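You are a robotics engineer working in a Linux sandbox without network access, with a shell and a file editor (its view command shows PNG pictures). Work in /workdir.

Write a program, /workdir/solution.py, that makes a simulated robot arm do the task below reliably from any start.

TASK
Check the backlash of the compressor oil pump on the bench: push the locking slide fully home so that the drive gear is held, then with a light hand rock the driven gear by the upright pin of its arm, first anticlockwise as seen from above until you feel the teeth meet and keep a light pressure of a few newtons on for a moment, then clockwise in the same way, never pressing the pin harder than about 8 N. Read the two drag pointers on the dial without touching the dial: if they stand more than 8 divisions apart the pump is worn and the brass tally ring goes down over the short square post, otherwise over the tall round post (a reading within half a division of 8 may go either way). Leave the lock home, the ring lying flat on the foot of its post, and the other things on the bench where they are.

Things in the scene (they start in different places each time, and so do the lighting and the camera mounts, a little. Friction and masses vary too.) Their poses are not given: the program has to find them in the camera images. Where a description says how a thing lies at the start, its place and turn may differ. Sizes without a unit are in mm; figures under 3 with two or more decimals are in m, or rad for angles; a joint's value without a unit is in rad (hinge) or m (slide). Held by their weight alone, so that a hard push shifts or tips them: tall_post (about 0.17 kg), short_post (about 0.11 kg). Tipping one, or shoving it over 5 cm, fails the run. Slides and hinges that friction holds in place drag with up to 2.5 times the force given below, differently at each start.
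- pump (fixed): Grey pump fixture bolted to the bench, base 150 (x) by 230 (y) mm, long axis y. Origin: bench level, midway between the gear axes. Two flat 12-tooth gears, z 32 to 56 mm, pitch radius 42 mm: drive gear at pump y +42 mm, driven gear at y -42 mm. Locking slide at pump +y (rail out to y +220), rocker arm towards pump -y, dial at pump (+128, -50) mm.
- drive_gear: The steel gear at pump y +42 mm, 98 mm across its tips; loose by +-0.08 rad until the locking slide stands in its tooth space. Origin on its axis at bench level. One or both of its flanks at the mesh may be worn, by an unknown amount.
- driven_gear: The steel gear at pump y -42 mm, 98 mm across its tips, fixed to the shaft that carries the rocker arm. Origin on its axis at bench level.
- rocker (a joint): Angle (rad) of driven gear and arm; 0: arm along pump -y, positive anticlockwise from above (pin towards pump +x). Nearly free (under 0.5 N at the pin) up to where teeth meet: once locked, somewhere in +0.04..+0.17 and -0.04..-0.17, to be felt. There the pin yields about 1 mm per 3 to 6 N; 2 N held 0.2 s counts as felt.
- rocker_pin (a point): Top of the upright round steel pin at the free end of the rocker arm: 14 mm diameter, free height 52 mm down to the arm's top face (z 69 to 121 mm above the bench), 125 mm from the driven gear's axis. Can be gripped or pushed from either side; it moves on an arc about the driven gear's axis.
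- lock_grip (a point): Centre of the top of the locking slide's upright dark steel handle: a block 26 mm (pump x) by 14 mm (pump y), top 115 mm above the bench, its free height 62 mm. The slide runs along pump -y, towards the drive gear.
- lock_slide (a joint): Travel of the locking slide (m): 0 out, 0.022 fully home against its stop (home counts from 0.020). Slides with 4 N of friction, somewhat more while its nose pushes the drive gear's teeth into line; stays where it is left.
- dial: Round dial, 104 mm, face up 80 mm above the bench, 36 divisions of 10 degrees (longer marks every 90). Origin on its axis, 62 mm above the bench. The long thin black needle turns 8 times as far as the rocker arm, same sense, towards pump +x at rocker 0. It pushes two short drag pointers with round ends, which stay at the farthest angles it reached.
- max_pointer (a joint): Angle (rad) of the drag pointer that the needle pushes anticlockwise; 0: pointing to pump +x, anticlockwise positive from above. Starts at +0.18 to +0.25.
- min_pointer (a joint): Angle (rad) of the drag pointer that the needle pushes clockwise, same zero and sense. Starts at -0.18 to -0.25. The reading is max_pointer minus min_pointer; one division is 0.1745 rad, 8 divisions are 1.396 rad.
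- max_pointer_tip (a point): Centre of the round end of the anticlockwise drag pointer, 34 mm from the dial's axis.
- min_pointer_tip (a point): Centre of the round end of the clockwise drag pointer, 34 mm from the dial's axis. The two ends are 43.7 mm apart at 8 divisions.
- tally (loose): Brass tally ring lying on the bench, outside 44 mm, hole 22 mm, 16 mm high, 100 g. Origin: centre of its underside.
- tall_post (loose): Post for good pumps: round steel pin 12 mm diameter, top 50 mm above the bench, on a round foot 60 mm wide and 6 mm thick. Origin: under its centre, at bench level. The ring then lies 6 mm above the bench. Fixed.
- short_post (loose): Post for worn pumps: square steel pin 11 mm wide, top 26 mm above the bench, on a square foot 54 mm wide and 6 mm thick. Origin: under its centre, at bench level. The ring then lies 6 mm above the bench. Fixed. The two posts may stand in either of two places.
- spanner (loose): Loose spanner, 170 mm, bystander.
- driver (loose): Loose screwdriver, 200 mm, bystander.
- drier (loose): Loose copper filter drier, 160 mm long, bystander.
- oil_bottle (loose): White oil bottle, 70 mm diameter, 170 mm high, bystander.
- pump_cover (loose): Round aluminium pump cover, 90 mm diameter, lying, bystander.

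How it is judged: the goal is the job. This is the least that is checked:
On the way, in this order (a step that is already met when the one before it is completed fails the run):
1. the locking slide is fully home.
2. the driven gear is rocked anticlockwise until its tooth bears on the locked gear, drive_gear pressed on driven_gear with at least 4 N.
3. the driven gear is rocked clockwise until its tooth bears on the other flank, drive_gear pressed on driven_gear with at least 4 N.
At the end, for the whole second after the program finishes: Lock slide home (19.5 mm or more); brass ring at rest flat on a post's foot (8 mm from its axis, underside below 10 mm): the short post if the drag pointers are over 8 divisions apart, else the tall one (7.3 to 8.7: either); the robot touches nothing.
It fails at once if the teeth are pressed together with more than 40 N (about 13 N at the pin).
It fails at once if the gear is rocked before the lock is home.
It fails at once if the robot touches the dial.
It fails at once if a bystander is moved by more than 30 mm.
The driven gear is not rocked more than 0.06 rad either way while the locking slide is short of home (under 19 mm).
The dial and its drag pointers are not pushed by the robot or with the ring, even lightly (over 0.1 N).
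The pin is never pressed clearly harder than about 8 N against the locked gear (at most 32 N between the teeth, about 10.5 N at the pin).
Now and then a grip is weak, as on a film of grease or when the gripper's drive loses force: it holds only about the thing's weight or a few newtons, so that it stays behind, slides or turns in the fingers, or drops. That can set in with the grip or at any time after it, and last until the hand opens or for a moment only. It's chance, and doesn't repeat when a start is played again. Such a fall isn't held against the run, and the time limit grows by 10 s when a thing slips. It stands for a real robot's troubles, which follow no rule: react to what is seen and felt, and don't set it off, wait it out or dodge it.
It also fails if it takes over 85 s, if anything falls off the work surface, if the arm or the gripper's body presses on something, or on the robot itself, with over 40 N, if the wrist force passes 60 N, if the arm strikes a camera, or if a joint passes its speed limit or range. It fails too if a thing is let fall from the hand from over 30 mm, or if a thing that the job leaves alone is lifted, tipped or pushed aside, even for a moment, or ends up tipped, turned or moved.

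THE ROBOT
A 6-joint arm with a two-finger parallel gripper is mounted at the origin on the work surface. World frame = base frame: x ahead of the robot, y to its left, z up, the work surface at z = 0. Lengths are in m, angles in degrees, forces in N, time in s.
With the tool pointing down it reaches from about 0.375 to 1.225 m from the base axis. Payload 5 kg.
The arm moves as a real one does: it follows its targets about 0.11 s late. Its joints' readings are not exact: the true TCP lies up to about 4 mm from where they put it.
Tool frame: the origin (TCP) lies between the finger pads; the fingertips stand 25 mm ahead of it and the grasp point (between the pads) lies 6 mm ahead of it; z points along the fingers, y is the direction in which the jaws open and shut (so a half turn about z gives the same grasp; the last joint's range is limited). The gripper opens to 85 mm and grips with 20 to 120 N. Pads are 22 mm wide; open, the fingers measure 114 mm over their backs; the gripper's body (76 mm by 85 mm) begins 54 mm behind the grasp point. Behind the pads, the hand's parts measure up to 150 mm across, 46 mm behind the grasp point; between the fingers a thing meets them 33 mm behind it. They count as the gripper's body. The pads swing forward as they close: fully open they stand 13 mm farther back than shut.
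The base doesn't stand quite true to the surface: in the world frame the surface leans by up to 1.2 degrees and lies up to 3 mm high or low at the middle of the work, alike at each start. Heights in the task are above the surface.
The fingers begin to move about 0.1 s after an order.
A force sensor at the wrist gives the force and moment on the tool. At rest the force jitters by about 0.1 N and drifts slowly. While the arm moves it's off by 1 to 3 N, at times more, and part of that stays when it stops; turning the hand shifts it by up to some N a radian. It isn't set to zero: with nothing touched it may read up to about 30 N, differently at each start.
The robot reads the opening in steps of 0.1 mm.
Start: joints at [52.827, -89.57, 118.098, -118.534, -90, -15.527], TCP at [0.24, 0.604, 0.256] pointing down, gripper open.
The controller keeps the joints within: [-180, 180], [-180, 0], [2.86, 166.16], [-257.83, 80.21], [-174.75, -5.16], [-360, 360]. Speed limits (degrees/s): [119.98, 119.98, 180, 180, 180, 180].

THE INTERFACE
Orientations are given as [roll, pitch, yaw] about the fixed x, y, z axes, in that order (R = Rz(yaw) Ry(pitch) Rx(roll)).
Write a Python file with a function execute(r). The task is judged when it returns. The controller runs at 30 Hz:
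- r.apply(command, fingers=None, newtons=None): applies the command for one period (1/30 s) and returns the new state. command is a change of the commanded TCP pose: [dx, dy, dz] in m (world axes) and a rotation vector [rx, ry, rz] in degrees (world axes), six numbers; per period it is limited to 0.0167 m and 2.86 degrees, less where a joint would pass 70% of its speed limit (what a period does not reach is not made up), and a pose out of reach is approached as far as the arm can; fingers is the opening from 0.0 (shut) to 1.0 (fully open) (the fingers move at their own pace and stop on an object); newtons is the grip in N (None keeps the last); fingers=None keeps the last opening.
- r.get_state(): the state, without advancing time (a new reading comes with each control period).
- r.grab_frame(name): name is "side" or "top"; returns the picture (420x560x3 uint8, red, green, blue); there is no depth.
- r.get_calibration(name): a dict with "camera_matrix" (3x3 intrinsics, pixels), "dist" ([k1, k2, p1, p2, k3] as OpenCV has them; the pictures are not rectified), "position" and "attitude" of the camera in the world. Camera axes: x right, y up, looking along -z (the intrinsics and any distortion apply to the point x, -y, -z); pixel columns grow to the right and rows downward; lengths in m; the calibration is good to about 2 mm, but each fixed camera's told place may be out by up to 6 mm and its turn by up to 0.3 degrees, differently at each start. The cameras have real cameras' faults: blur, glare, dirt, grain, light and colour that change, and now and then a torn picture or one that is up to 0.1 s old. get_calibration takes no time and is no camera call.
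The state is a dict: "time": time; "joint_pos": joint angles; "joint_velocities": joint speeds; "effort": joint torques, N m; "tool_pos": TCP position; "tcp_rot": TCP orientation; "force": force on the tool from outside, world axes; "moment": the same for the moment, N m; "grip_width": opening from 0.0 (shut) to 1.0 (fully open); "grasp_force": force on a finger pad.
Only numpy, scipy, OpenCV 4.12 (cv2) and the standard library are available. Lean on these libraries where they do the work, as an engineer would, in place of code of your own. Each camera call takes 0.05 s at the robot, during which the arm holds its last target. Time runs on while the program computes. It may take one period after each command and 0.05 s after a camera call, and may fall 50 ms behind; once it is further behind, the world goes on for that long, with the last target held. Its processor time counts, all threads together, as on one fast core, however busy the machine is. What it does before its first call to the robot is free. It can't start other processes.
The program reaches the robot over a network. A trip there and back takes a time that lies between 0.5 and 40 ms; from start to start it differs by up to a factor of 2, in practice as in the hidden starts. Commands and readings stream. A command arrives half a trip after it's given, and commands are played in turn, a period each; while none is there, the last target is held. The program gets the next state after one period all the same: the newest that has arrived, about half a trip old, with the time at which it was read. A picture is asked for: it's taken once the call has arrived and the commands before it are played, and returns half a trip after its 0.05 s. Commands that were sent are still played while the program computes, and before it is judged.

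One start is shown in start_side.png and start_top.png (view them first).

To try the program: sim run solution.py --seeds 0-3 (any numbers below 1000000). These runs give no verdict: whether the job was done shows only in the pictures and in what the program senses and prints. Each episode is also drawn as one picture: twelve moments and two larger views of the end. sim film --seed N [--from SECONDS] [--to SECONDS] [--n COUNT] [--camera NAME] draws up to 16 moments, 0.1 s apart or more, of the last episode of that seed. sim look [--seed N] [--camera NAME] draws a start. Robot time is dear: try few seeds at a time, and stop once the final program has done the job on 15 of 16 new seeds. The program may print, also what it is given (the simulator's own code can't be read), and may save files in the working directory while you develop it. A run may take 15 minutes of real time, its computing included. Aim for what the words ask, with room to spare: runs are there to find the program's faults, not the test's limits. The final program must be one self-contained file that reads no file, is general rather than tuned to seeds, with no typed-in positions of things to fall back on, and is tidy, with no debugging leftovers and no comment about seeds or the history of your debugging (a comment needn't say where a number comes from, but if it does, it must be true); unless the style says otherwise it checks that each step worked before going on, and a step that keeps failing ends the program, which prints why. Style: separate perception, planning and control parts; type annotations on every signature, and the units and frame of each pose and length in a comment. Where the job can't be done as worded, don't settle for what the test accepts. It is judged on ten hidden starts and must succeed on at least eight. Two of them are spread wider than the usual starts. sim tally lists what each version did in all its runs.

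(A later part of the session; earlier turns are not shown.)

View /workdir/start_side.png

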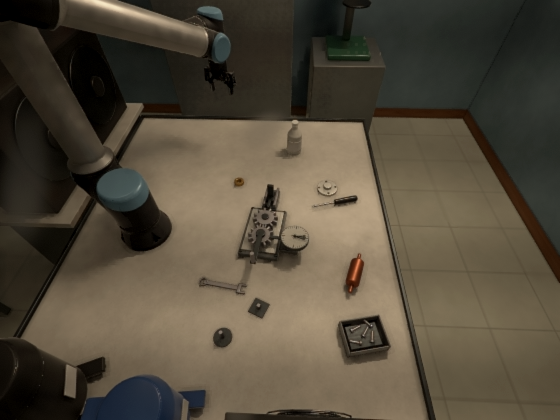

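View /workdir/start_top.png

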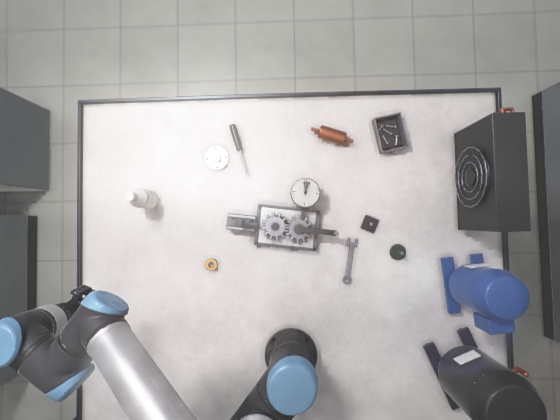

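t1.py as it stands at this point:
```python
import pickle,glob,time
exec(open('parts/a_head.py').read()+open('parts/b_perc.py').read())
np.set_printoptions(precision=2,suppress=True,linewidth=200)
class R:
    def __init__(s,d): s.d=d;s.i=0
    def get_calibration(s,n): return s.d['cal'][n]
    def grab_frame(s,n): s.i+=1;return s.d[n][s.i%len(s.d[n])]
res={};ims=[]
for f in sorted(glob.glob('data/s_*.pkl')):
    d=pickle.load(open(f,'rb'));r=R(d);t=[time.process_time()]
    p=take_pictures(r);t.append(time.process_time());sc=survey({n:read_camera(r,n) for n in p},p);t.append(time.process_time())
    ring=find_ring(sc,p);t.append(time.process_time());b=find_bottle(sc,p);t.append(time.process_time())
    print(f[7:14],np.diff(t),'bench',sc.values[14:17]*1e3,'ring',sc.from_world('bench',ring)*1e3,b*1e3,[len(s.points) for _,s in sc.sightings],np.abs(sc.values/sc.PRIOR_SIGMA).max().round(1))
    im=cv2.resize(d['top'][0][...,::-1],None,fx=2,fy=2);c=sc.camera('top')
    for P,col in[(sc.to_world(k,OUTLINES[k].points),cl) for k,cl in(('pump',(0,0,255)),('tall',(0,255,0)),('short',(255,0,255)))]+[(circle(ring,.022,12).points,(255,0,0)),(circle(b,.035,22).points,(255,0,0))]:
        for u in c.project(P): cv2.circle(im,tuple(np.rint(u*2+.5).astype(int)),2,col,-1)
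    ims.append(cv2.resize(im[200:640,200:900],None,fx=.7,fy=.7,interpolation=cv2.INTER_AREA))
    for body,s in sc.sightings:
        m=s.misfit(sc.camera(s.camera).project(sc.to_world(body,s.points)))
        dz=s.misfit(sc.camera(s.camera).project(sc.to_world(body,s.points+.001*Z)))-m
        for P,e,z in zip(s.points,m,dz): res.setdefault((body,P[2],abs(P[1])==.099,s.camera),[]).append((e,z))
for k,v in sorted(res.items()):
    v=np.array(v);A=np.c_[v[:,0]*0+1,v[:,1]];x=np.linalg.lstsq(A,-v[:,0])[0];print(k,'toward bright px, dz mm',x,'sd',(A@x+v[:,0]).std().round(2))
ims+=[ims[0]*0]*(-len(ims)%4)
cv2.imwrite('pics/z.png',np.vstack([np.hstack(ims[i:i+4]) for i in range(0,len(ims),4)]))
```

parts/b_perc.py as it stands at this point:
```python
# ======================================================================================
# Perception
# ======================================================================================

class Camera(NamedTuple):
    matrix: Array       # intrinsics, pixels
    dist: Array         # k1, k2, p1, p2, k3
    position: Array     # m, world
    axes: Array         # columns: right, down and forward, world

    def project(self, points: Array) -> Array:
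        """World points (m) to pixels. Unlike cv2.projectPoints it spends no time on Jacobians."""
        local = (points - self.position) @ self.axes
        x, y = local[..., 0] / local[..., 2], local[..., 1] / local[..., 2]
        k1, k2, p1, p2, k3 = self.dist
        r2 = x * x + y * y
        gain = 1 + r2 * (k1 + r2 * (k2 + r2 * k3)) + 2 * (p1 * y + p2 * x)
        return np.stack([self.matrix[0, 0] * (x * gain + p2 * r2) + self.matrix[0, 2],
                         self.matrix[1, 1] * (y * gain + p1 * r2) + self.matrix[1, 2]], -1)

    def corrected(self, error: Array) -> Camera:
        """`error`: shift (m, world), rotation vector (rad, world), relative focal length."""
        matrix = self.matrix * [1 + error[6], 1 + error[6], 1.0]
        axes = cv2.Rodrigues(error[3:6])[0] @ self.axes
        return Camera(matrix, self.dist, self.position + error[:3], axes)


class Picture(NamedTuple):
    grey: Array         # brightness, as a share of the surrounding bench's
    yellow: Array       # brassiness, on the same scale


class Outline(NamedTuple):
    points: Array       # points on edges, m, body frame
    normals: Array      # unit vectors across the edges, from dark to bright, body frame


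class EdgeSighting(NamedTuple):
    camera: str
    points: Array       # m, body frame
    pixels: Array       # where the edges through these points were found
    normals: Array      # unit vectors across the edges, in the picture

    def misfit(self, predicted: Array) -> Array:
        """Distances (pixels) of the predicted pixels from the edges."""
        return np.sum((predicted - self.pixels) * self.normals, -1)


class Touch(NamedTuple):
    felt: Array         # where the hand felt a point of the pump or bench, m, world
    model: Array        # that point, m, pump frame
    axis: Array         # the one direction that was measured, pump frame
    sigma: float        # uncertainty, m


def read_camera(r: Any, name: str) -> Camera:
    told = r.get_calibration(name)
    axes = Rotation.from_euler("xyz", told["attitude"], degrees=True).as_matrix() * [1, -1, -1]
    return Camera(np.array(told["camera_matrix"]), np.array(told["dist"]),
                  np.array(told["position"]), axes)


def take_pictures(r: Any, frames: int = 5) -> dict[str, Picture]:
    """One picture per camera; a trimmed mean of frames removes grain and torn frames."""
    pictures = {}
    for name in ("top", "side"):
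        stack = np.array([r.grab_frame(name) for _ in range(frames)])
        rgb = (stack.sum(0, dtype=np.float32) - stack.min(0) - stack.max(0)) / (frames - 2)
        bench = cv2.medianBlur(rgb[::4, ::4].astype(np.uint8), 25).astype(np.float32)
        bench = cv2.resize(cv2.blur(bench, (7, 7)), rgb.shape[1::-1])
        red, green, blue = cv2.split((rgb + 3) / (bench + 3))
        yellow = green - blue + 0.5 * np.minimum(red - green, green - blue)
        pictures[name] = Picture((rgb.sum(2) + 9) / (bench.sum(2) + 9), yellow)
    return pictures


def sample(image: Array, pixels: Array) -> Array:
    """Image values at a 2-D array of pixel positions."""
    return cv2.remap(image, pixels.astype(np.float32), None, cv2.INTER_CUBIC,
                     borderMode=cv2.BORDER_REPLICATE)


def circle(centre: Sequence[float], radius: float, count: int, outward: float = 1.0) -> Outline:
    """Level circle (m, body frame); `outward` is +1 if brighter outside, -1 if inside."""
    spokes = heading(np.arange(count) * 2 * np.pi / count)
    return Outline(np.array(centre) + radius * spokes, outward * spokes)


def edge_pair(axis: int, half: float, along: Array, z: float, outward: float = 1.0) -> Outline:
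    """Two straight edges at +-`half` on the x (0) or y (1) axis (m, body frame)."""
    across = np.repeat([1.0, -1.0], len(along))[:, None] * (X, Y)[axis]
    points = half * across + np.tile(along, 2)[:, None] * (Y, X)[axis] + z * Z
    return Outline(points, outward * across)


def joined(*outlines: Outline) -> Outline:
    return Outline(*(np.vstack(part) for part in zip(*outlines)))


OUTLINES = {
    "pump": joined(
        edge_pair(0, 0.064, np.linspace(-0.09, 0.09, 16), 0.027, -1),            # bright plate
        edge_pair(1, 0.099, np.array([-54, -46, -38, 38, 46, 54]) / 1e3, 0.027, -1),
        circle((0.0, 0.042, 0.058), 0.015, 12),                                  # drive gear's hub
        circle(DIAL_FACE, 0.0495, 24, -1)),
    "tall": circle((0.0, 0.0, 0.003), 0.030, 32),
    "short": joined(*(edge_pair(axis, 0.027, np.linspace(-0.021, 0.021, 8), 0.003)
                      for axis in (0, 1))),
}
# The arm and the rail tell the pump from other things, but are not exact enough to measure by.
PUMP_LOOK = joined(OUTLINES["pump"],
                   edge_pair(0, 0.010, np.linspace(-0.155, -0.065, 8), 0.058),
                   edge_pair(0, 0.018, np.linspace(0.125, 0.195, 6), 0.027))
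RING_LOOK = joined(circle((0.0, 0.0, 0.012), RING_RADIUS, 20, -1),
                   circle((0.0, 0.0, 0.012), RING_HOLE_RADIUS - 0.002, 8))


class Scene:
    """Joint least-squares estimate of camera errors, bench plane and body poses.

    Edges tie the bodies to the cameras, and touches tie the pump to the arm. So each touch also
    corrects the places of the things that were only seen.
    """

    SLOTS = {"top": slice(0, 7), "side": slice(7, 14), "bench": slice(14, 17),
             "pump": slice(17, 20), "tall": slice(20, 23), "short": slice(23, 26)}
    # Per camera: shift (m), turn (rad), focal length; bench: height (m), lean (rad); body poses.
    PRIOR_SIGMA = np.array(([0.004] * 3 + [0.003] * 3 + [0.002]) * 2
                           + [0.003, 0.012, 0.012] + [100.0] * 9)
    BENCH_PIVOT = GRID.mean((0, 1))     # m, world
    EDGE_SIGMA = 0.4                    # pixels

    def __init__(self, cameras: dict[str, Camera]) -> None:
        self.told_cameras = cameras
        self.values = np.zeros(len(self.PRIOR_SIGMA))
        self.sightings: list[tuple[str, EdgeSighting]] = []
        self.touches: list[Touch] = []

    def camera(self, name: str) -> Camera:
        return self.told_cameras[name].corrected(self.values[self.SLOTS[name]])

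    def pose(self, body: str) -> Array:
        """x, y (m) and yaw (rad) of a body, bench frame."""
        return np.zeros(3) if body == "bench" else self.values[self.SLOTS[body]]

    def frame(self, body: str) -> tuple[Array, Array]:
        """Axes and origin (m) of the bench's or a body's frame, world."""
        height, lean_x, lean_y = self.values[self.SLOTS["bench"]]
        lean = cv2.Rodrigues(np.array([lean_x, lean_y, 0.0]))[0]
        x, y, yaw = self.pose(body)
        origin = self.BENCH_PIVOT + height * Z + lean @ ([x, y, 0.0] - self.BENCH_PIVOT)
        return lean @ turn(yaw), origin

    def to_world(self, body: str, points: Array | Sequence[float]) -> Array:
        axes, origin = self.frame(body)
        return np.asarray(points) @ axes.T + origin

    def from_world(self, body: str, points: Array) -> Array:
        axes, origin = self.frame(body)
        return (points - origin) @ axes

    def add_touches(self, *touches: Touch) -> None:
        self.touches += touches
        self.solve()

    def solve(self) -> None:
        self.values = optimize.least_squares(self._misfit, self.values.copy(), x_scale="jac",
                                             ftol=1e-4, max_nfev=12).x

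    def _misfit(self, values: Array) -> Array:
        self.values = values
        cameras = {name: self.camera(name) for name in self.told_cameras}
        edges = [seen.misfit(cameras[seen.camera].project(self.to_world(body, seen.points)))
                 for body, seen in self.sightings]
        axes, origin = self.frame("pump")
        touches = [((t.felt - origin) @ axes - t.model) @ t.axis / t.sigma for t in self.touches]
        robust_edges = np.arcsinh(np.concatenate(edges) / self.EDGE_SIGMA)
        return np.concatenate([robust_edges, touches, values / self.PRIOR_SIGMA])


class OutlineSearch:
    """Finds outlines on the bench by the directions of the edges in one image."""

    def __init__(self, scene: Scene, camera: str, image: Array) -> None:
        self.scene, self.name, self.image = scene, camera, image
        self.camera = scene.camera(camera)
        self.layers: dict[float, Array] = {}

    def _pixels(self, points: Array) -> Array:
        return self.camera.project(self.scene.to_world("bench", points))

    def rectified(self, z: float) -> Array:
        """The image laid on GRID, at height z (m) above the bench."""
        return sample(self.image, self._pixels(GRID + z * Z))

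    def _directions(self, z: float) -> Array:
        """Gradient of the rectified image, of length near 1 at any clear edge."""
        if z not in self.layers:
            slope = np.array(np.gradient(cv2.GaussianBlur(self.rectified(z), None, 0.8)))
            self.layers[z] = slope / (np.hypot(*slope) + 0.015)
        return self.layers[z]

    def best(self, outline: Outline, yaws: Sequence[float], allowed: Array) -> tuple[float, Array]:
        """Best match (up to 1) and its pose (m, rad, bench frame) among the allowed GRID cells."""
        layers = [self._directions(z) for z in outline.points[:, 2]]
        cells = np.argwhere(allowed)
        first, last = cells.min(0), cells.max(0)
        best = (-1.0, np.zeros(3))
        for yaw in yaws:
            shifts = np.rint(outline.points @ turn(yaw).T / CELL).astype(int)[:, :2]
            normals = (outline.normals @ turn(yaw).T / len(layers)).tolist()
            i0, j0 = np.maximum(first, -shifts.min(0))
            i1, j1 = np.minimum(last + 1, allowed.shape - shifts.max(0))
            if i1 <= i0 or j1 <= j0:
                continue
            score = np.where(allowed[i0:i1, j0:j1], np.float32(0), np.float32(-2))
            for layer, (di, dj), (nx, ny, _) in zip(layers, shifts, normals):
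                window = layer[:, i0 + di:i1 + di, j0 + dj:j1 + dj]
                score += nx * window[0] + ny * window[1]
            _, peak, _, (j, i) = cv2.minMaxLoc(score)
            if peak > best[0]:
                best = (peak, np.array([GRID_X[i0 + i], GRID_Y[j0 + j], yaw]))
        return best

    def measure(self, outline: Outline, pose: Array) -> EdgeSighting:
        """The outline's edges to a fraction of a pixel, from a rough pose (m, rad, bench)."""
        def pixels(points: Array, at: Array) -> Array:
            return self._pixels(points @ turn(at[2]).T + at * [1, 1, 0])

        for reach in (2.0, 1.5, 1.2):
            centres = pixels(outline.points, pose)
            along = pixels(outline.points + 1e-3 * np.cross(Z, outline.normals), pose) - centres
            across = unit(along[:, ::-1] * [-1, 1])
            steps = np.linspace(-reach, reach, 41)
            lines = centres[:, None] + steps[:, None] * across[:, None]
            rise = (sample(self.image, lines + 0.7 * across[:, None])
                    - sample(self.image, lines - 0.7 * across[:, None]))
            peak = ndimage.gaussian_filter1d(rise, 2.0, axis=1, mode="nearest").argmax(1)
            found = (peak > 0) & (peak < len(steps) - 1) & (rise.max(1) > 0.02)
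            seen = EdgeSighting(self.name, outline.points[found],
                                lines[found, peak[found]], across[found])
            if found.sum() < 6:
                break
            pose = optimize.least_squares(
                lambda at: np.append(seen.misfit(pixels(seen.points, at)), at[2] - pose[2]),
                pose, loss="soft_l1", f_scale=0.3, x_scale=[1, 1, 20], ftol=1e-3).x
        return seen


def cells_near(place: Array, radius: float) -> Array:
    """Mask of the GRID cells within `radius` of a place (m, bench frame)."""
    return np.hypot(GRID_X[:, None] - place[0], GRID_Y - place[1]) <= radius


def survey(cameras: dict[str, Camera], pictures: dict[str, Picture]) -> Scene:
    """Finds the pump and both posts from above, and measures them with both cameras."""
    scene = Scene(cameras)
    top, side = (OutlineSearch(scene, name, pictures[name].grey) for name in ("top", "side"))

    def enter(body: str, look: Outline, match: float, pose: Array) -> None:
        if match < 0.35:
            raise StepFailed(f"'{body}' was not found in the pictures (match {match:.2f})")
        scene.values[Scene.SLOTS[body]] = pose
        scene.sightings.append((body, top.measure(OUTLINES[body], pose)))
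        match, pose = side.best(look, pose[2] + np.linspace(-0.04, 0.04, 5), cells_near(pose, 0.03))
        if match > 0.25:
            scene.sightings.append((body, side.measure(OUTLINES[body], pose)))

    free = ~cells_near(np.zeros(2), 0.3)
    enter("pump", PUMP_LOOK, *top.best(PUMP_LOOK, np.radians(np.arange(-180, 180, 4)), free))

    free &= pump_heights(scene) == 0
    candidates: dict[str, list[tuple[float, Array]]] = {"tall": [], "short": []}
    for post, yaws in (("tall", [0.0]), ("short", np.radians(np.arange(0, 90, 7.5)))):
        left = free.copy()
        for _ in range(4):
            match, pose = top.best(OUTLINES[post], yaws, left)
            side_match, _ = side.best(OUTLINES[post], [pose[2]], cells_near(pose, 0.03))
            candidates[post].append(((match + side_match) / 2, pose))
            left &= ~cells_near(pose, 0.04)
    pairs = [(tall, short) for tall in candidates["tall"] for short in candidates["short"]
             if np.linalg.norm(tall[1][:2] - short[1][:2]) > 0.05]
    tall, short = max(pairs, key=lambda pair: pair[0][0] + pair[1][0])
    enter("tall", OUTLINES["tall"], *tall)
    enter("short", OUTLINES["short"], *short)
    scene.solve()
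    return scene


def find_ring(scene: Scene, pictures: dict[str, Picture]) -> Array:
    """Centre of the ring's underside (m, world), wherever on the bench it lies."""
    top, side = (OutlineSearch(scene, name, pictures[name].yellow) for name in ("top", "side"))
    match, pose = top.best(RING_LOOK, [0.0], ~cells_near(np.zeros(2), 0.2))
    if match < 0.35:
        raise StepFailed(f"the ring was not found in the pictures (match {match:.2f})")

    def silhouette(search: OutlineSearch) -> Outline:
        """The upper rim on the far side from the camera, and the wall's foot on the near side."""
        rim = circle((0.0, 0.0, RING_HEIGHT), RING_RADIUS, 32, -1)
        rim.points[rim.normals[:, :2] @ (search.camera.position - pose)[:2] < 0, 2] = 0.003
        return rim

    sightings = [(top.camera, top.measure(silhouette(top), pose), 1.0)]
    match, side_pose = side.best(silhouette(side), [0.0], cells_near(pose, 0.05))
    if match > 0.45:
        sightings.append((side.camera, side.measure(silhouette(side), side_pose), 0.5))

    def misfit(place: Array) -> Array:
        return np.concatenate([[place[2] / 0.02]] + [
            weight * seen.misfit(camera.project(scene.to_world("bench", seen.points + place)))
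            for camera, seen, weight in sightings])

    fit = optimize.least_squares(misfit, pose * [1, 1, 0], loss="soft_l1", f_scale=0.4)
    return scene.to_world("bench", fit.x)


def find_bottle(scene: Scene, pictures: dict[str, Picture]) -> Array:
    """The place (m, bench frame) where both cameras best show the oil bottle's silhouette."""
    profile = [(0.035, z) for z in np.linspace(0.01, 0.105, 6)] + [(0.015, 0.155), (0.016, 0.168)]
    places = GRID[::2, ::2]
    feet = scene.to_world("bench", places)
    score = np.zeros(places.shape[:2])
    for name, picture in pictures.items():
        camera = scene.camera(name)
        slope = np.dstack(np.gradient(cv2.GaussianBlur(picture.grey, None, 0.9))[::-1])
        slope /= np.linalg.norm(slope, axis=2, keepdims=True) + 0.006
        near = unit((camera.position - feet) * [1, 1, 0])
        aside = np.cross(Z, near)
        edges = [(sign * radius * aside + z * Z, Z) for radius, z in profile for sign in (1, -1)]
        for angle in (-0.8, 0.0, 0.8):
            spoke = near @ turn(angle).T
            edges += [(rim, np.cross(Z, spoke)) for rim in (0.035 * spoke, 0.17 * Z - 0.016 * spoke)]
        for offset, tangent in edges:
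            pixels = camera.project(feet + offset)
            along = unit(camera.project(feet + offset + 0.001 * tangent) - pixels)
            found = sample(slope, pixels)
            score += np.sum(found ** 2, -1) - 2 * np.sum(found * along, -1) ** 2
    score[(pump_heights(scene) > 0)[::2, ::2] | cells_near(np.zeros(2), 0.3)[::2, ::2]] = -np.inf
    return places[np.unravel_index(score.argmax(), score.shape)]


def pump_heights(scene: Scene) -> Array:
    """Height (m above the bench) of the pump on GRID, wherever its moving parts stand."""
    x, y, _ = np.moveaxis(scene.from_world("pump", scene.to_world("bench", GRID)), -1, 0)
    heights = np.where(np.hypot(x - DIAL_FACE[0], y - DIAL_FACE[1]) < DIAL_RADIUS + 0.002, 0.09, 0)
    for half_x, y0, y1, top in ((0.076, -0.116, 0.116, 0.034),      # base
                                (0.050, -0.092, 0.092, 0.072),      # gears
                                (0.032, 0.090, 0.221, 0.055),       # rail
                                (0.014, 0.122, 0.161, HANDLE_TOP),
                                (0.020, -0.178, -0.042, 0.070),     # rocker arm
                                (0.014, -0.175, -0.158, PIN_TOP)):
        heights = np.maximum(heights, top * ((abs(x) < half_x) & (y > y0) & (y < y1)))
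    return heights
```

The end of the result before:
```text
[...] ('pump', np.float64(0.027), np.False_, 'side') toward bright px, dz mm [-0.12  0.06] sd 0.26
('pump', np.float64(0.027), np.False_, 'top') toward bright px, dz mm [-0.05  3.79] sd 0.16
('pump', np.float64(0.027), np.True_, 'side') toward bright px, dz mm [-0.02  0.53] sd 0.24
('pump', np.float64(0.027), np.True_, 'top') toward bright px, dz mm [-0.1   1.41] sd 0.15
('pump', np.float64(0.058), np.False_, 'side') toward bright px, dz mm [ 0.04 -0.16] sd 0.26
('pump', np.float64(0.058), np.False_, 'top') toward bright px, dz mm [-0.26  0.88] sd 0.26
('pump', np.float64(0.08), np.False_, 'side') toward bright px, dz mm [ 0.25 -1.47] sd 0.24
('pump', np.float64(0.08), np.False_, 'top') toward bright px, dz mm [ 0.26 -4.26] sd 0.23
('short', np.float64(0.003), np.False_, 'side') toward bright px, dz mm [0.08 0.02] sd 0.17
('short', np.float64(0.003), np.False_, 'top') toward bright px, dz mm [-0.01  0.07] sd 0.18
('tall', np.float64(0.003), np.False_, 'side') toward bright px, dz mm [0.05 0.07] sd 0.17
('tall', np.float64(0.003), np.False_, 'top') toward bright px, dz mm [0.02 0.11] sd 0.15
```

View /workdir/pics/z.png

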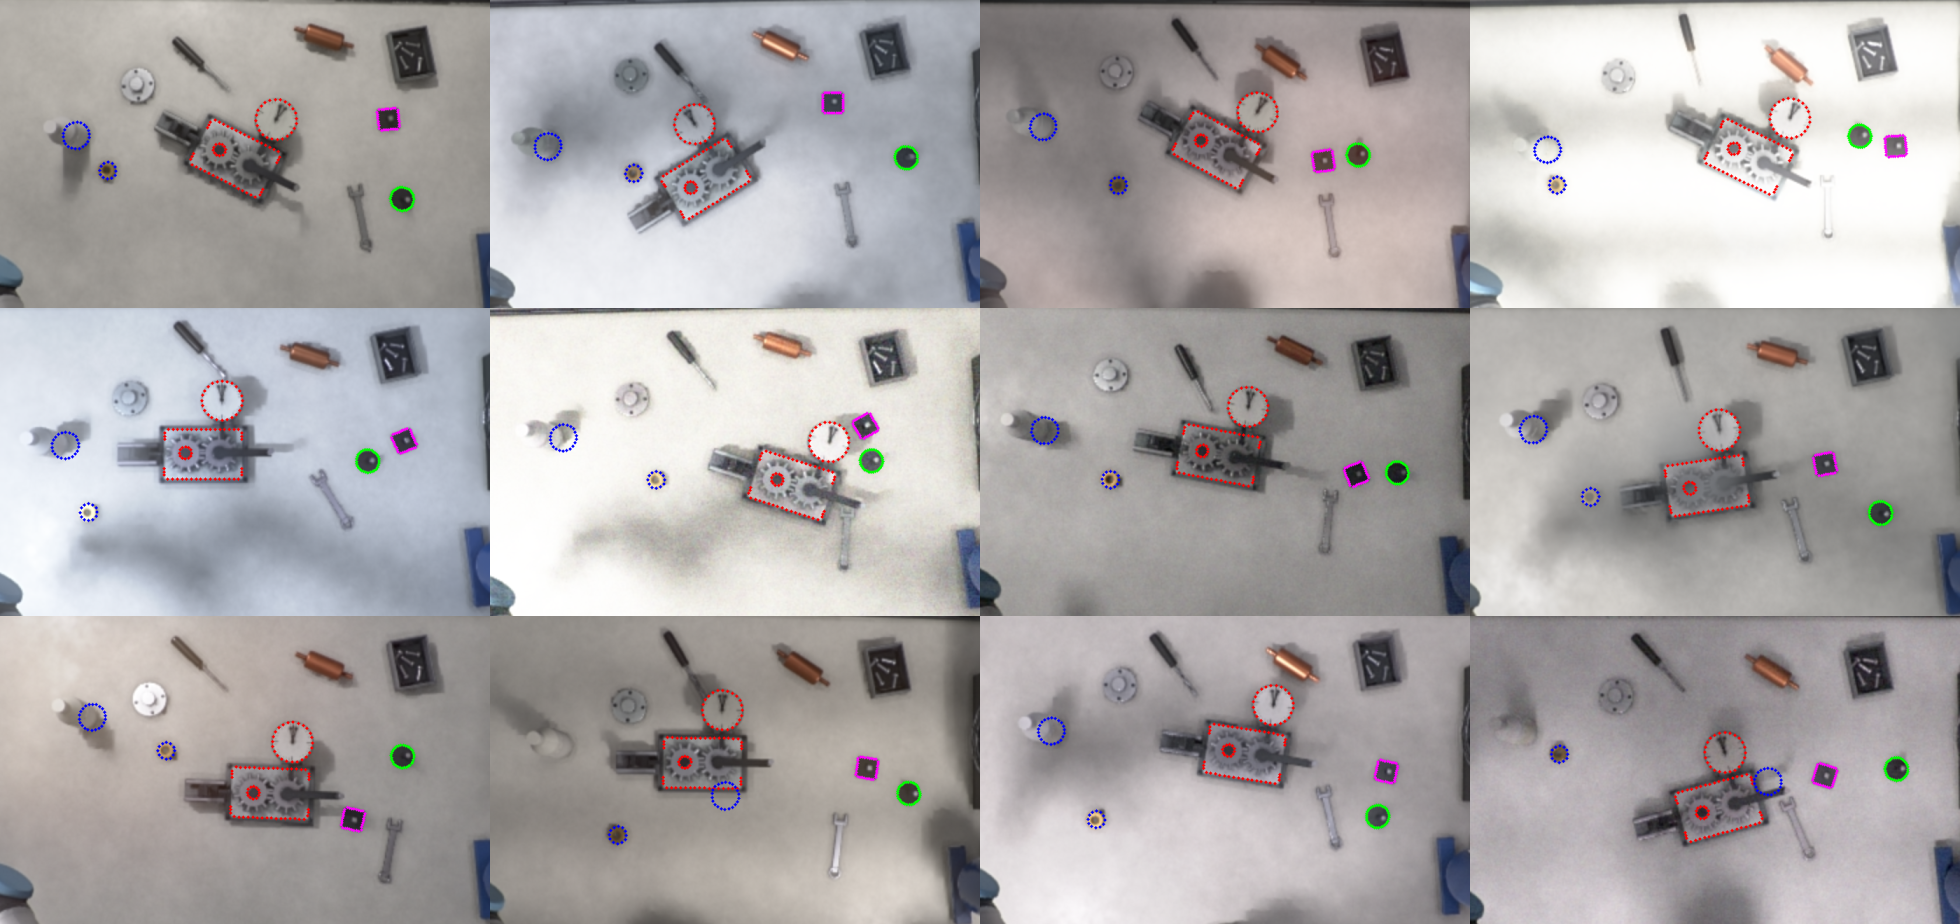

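```bash
cd /workdir; python3 - <<'E'
s=open('parts/b_perc.py').read()
s=s.replace("0.0495, 24","0.0486, 24").replace("0.058), 0.015, 12","0.058), 0.0145, 12").replace("12),                                  # drive","12),                                 # drive")
s=s.replace("""    score = np.zeros(places.shape[:2])
""","""    heights = pump_heights(scene)
    pump = scene.to_world("bench", GRID[heights > 0] + 0.03 * Z)
    score = np.zeros(places.shape[:2])
""")
s=s.replace("""        near = unit((camera.position - feet)""","""        hull = cv2.convexHull(camera.project(pump).astype(np.int32))
        cv2.fillConvexPoly(slope, hull, (0, 0))
        near = unit((camera.position - feet)""")
s=s.replace("score[(pump_heights(scene) > 0)[::2, ::2] | cells_near(np.zeros(2), 0.3)[::2, ::2]]","score[((heights > 0) | cells_near(np.zeros(2), 0.3))[::2, ::2]]")
open('parts/b_perc.py','w').write(s)
E
python3 t1.py | head -12 | cut -c1-120
cat > parts/probe.py <<'E'
import pickle
def execute(r):
    L=[];F={}
    p=take_pictures(r);sc=survey({n:read_camera(r,n) for n in p},p)
    s=r.get_state();cmd=np.append(s['tool_pos'],np.radians(s['tcp_rot'][2]));S=[s];tag=['']
    def step(t,f=None):
        d=t-cmd;S[0]=r.apply([*d[:3],0,0,np.degrees(d[3])],f,20);cmd[:]=t;L.append((tag[0],cmd.copy(),S[0]))
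    def move(p,yaw=None,T=1,f=None):
        a=cmd.copy();b=np.append(p,a[3] if yaw is None else yaw)
        for u in np.linspace(0,1,int(T*30))[1:]: step(a+(b-a)*u**3*(10-15*u+6*u*u),f)
    def wait(n,f=None):
        for _ in range(n): step(cmd.copy(),f)
        return np.mean([l[2]['force'] for l in L[-4:]],0)
    def touch(name,d,v,lim,mx):
        tag[0]=name;f0=wait(12);a=cmd.copy()
        while np.linalg.norm(cmd-a)<mx and -(S[0]['force']-f0)@d<lim: step(cmd+np.append(d*v/30,0))
        q=S[0]['tool_pos'];step(cmd+np.append(d*((q-cmd[:3])@d),0));f=wait(12)
        print(name,(sc.from_world('pump',q)*1e3).round(1),(f-f0).round(1),S[0]['grip_width']*85)
        move(cmd[:3]-d*.003,T=.4);print('  free',(wait(12)-f0).round(1));tag[0]=''
    W=lambda *p:sc.to_world('pump',p);ax=sc.frame('pump')[0].T;yaw=sc.pose('pump')[2]+np.pi/2
    move(W(0,.1525,.24),yaw,2,0);move(W(0,.1525,.155))
    touch('top',-Z,.008,5,.03)
    move(cmd[:3]+.005*Z,T=.8,f=56/85);move(W(0,.1525,.115))
    touch('x+',ax[0],.01,4,.03);touch('x-',-ax[0],.01,4,.04)
    move(W(0,.1525,.115),T=.5);move(W(0,.187,.118),T=.7);wait(20,0)
    touch('lock',-ax[1],.01,20,.055)
    move(cmd[:3]+.06*Z+.004*ax[1]);move(W(0,-.167,.18),T=1.6,f=50/85);move(W(0,-.167,.118));wait(20,18/85)
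    touch('ccw',ax[0],.003,3.5,.03);touch('cw',-ax[0],.003,3.5,.05)
    move(W(0,-.167,.118));wait(10,.5);move(W(0,-.167,.24));move(np.array([.3,.45,.25]),T=2.5);wait(8)
    pickle.dump((L,{n:[r.grab_frame(n) for _ in range(5)] for n in p}),open('data/p_%.5f.pkl'%r.get_calibration('top')['position'][0],'wb'))
E
cat parts/a_head.py parts/b_perc.py parts/probe.py > probe.py; sim run probe.py --seeds 0-1
cat > pl.py <<'E'
import pickle,glob,numpy as np,cv2
def plot(ys,title,w=400,h=260,lim=None):
    im=np.full((h,w,3),255,'u1');lo,hi=lim or (min(y.min() for y in ys),max(y.max() for y in ys))
    st=1 if hi-lo<14 else 5
    for g in range(int(lo)//st*st,int(hi)+1,st):
        v=int(h-10-(g-lo)/(hi-lo)*(h-30));cv2.line(im,(0,v),(w,v),(220,)*3);cv2.putText(im,str(g),(0,v),0,.35,0)
    for y,c in zip(ys,[(0,0,255),(0,160,0),(255,0,0),(0,0,0)]):
        cv2.polylines(im,[np.c_[np.linspace(15,w-5,len(y)),h-10-(y-lo)/(hi-lo)*(h-30)].astype('i4')],0,c)
    cv2.putText(im,title,(40,14),0,.5,0);return im
if __name__=='__main__':
  rows=[]
  for f in sorted(glob.glob('data/p_*')):
    L,_=pickle.load(open(f,'rb'));row=[]
    for t in('top','x+','lock','ccw','cw'):
        F=np.array([l[2]['force'] for l in L if l[0]==t]);row.append(plot((F-F[8:12].mean(0)).T,t+' %d'%len(F)))
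    F=np.array([l[2]['force'] for l in L]);rows+=[np.hstack(row),plot((F-F[0]).T,'all',2000,lim=(-6,6))]
    for t in('top','x+','lock'):
        A=[l for l in L if l[0]==t];print(t)
        for l in A[-42:-26]: print(((l[1][:3]-A[-36][1][:3])*1e3).round(2),((l[2]['tool_pos']-A[-36][1][:3])*1e3).round(2),(l[2]['force']-A[10][2]['force']).round(1),(l[2]['moment']-A[10][2]['moment']).round(3))
  cv2.imwrite('pics/z.png',np.vstack(rows))
E
python3 pl.py | head -52
```

View /workdir/pics/z.png

```text
0.43084 [0.05 0.51 0.03 0.13] bench [-0.55 -8.06 -9.3 ] ring [475.04 401.13  -2.83] [564. 488.   0.] [78, 73, 32, 32, 32
0.43391 [0.05 0.51 0.04 0.12] bench [-2.39 -6.65 -3.51] ring [488.78 294.3   -1.77] [564. 520.   0.] [80, 70, 32, 32, 32
0.43493 [0.03 0.5  0.04 0.13] bench [ -2.82  -3.91 -13.72] ring [451.04 319.45   1.12] [604. 528.   0.] [80, 72, 32, 31,
0.44078 [0.03 0.54 0.03 0.12] bench [ -0.25  -1.94 -10.29] ring [454.04 460.97  -3.43] [548. 488.   0.] [80, 78, 32, 32,
0.44394 [0.03 0.53 0.04 0.12] bench [-0.98 -6.26  4.15] ring [397.22 427.4   -5.74] [572. 488.   0.] [80, 77, 32, 32, 32
0.44423 [0.03 0.52 0.04 0.13] bench [-0.57  1.54 -4.93] ring [494.86 233.65  -1.98] [612. 480.   0.] [80, 80, 32, 32, 32
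0.44529 [0.03 0.5  0.03 0.11] bench [-1.28  1.3  -5.13] ring [486.1  319.24  -2.24] [612. 496.   0.] [78, 77, 32, 32, 32
0.45159 [0.03 0.52 0.03 0.13] bench [-0.61  1.07 -0.01] ring [445.08 336.76  -2.75] [620. 488.   0.] [80, 79, 32, 32, 32
0.45831 [0.03 0.51 0.04 0.13] bench [-1.13 -9.91 -8.49] ring [558.93 255.88  -3.21] [644. 456.   0.] [79, 80, 32, 32, 32
0.46589 [0.03 0.55 0.04 0.13] bench [-1.81 -2.29 -1.8 ] ring [351.66 307.42  -3.64] [ 148. -600.    0.] [80, 79, 32, 32,
0.47062 [0.03 0.52 0.04 0.13] bench [ 0.71 -6.25 -7.54] ring [365.22 352.37  -1.95] [596. 480.   0.] [79, 78, 32, 32, 32
0.47108 [0.03 0.51 0.04 0.12] bench [ -0.72 -11.48  -5.29] ring [573.97 426.28   0.28] [628. 520.   0.] [80, 78, 32, 32,
seed 0: ran (52.03 s, 0.47 s of it while the program computed)
  peaks (forces smoothed over 0.04 s; joint_speed as a share of its limit): {'wrist_N': 26.44, 'joint_speed': 0.53}
  printed:
    top [1.000e-01 1.525e+02 1.339e+02] [-2.6 -0.1  4.9] -0.0
      free [-0.1 -0.   0. ]
    x+ [  9.2 152.5 115. ] [-1.7 -1.   1.2] 56.03132318501171
      free [-0.   0.1 -0.1]
    x- [-21.3 152.5 115. ] [ 2.   1.1 -1.7] 56.03132318501171
      free [-0.  -0.2  0.1]
    lock [1.000e-01 1.536e+02 1.182e+02] [-2.7  8.2  4.5] -0.0
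      free [ 0.   0.1 -0.2]
    ccw [  12.3 -166.9  117.9] [-2.1  0.3  1.5] 18.005269320843095
      free [ 0.1 -0.   0.1]
    cw [ -18. -167.  118.] [ 2.6  1.2 -1.6] 18.005269320843095
      free [-0.1  0.1 -0.1]
seed 1: ran (53.78 s, 0.53 s of it while the program computed)
  peaks (forces smoothed over 0.04 s; joint_speed as a share of its limit): {'wrist_N': 29.85, 'joint_speed': 0.51}
  printed:
    top [  0.  152.6 137. ] [-1.5 -0.2  3. ] 0.0
      free [ 0.1 -0.   0.1]
    x+ [ 11.7 152.5 114.9] [-1.2 -2.6  0.8] 56.03132318501171
      free [ 0.2 -0.1  0.1]
    x- [-19.  152.5 115.1] [ 3.   2.8 -3.2] 56.03132318501171
      free [-0.1 -0.1 -0.2]
    lock [  0.  151.2 118. ] [-5.3  7.2  5.5] -0.0
      free [0.1 0.2 0. ]
    ccw [  16.5 -166.9  117.9] [-2.1 -0.8  0.8] 18.005269320843095
      free [-0.2 -0.2  0.1]
    cw [ -14.5 -167.   118.1] [ 2.   1.3 -0.8] 18.005269320843095
      free [ 0.1 -0.2  0.1]
seed 0 drawn, picture: /workdir/pics/film_14_0.png
seed 1 drawn, picture: /workdir/pics/film_14_1.png
2 run
top
[0.   0.   0.41] [0.   0.01 1.34] [ 0.1 -0.1  0.1] [ 0.004  0.007 -0.01 ]
[0.   0.   0.15] [0.   0.02 1.07] [-0.  -0.1  0.3] [-0.005 -0.001 -0.003]
[ 0.    0.   -0.12] [-0.03 -0.    0.79] [-0.2 -0.3  0.2] [-0.002  0.006 -0.002]
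[ 0.    0.   -0.39] [-0.02 -0.01  0.52] [-0.1 -0.3  0.2] [ 0.004 -0.002 -0.002]
[ 0.    0.   -0.65] [-0.01  0.02  0.26] [-0.  -0.1  0.2] [ 0.001  0.009 -0.007]
[ 0.    0.   -0.92] [-0.02  0.01  0.  ] [-1.8  0.5  5.3] [ 0.113  0.453 -0.005]
[0. 0. 0.] [ 0.11  0.06 -0.13] [-6.8  0.3 13.5] [ 0.038  1.942 -0.002]
[0. 0. 0.] [ 0.18  0.09 -0.17] [-9.4 -0.1 17.7] [-0.117  2.759 -0.011]
[0. 0. 0.] [ 0.13  0.09 -0.09] [-7.1 -0.9 11.7] [-0.31   2.073 -0.012]
[0. 0. 0.] [ 0.08  0.06 -0.01] [-4.3 -0.6  6.8] [-0.231  1.229 -0.018]
[0. 0. 0.] [0.05 0.06 0.05] [-2.7 -0.4  4.6] [-0.148  0.787 -0.006]
[0. 0. 0.] [0.03 0.05 0.08] [-1.9 -0.3  3.5] [-0.109  0.587 -0.013]
[0. 0. 0.] [0.02 0.04 0.07] [-1.5 -0.2  3. ] [-0.079  0.488 -0.008]
[0. 0. 0.] [0.03 0.03 0.08] [-1.4 -0.1  2.9] [-0.055  0.453 -0.014]
[0. 0. 0.] [0.02 0.04 0.09] [-1.4 -0.2  2.9] [-0.057  0.447 -0.003]
[0. 0. 0.] [0.03 0.03 0.09] [-1.4 -0.1  3. ] [-0.059  0.458 -0.01 ]
x+
[-0.34 -0.2   0.  ] [-1.33 -0.75  0.01] [ 0.3 -0.2 -0.1] [-0.004 -0.009 -0.003]
[-0.05 -0.03  0.  ] [-1.04 -0.61 -0.  ] [ 0.1 -0.1 -0.1] [-0.01   0.002 -0.009]
[ 0.24  0.14 -0.  ] [-0.77 -0.43  0.  ] [ 0.2  0.1 -0. ] [-0.003  0.004 -0.008]
[ 0.52  0.31 -0.  ] [-0.48 -0.25 -0.01] [ 0.4 -0.   0.1] [-0.004  0.009 -0.005]
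[ 0.81  0.48 -0.  ] [-0.18 -0.08  0.01] [-0.7 -0.7  0.5] [-0.187  0.371  0.004]
[ 1.1   0.64 -0.  ] [-0.02  0.04 -0.06] [-7.  -3.8  6.6] [-1.056  2.125  0.02 ]
[0. 0. 0.] [ 0.11  0.13 -0.13] [-11.8  -6.1  13.2] [-1.796  3.7    0.016]
[0. 0. 0.] [ 0.14  0.16 -0.19] [-14.3  -6.7  16.5] [-2.061  4.466  0.008]
[0. 0. 0.] [ 0.04  0.05 -0.19] [-8.1 -5.7  9.2] [-1.575  2.55   0.051]
[0. 0. 0.] [-0.04 -0.03 -0.14] [-4.5 -4.3  5. ] [-1.18   1.42   0.052]
[0. 0. 0.] [-0.1  -0.06 -0.1 ] [-2.7 -3.4  2.8] [-0.936  0.868  0.059]
[0. 0. 0.] [-0.09 -0.07 -0.08] [-1.8 -3.   1.7] [-0.811  0.611  0.057]
[0. 0. 0.] [-0.13 -0.08 -0.08] [-1.4 -2.9  1.1] [-0.735  0.486  0.052]
[0. 0. 0.] [-0.11 -0.07 -0.07] [-1.3 -2.8  1. ] [-0.708  0.449  0.045]
[0. 0. 0.] [-0.11 -0.1  -0.07] [-1.2 -2.6  0.8] [-0.687  0.423  0.058]
[0. 0. 0.] [-0.13 -0.09 -0.09] [-1.1 -2.6  0.9] [-0.683  0.421  0.05 ]
lock
[ 0.09 -0.16  0.  ] [-0.61  1.05  0.01] [-3.5  5.1  4.3] [ 1.257  1.014 -0.003]
[ 0.26 -0.44  0.  ] [-0.43  0.77  0.04] [-3.7  5.1  4.3] [ 1.248  1.026 -0.008]
[ 0.43 -0.73  0.01] [-0.25  0.48  0.03] [-3.8  5.   4.3] [ 1.249e+00  1.019e+00 -1.000e-03]
[ 0.6  -1.02  0.01] [-0.1   0.23  0.05] [-7.4 10.4  6.9] [2.689 2.004 0.004]
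[ 0.77 -1.31  0.01] [-0.03  0.13  0.02] [-10.6  14.9  10. ] [3.868 2.846 0.01 ]
[ 0.94 -1.59  0.01] [0.04 0.02 0.02] [-13.7  18.9  12.5] [4.958 3.654 0.012]
[0. 0. 0.] [ 0.09 -0.07  0.  ] [-16.6  22.8  15.2] [6.059 4.438 0.019]
[0. 0. 0.] [ 0.05 -0.05 -0.  ] [-16.1  21.8  15.4] [5.841e+00 4.417e+00 5.000e-03]
[0. 0. 0.] [-0.07  0.15 -0.  ] [-10.7  14.4  10.6] [3.773 2.924 0.011]
[0. 0. 0.] [-0.11  0.23  0.04] [-7.7 10.8  7.7] [2.818 2.101 0.011]
[0. 0. 0.] [-0.16  0.29  0.03] [-6.2  8.9  6.1] [ 2.275  1.688 -0.003]
[0. 0. 0.] [-0.16  0.31  0.04] [-5.5  7.9  5.6] [2.033 1.513 0.01 ]
[0. 0. 0.] [-0.17  0.33  0.05] [-5.3  7.5  5.5] [1.921e+00 1.435e+00 1.000e-03]
[0. 0. 0.] [-0.19  0.34  0.03] [-5.2  7.2  5.3] [1.866e+00 1.410e+00 1.000e-03]
[0. 0. 0.] [-0.17  0.33  0.03] [-5.2  7.1  5.4] [1.851e+00 1.423e+00 1.000e-03]
[0. 0. 0.] [-0.15  0.33  0.04] [-5.3  7.2  5.5] [1.842 1.43  0.   ]
top
```

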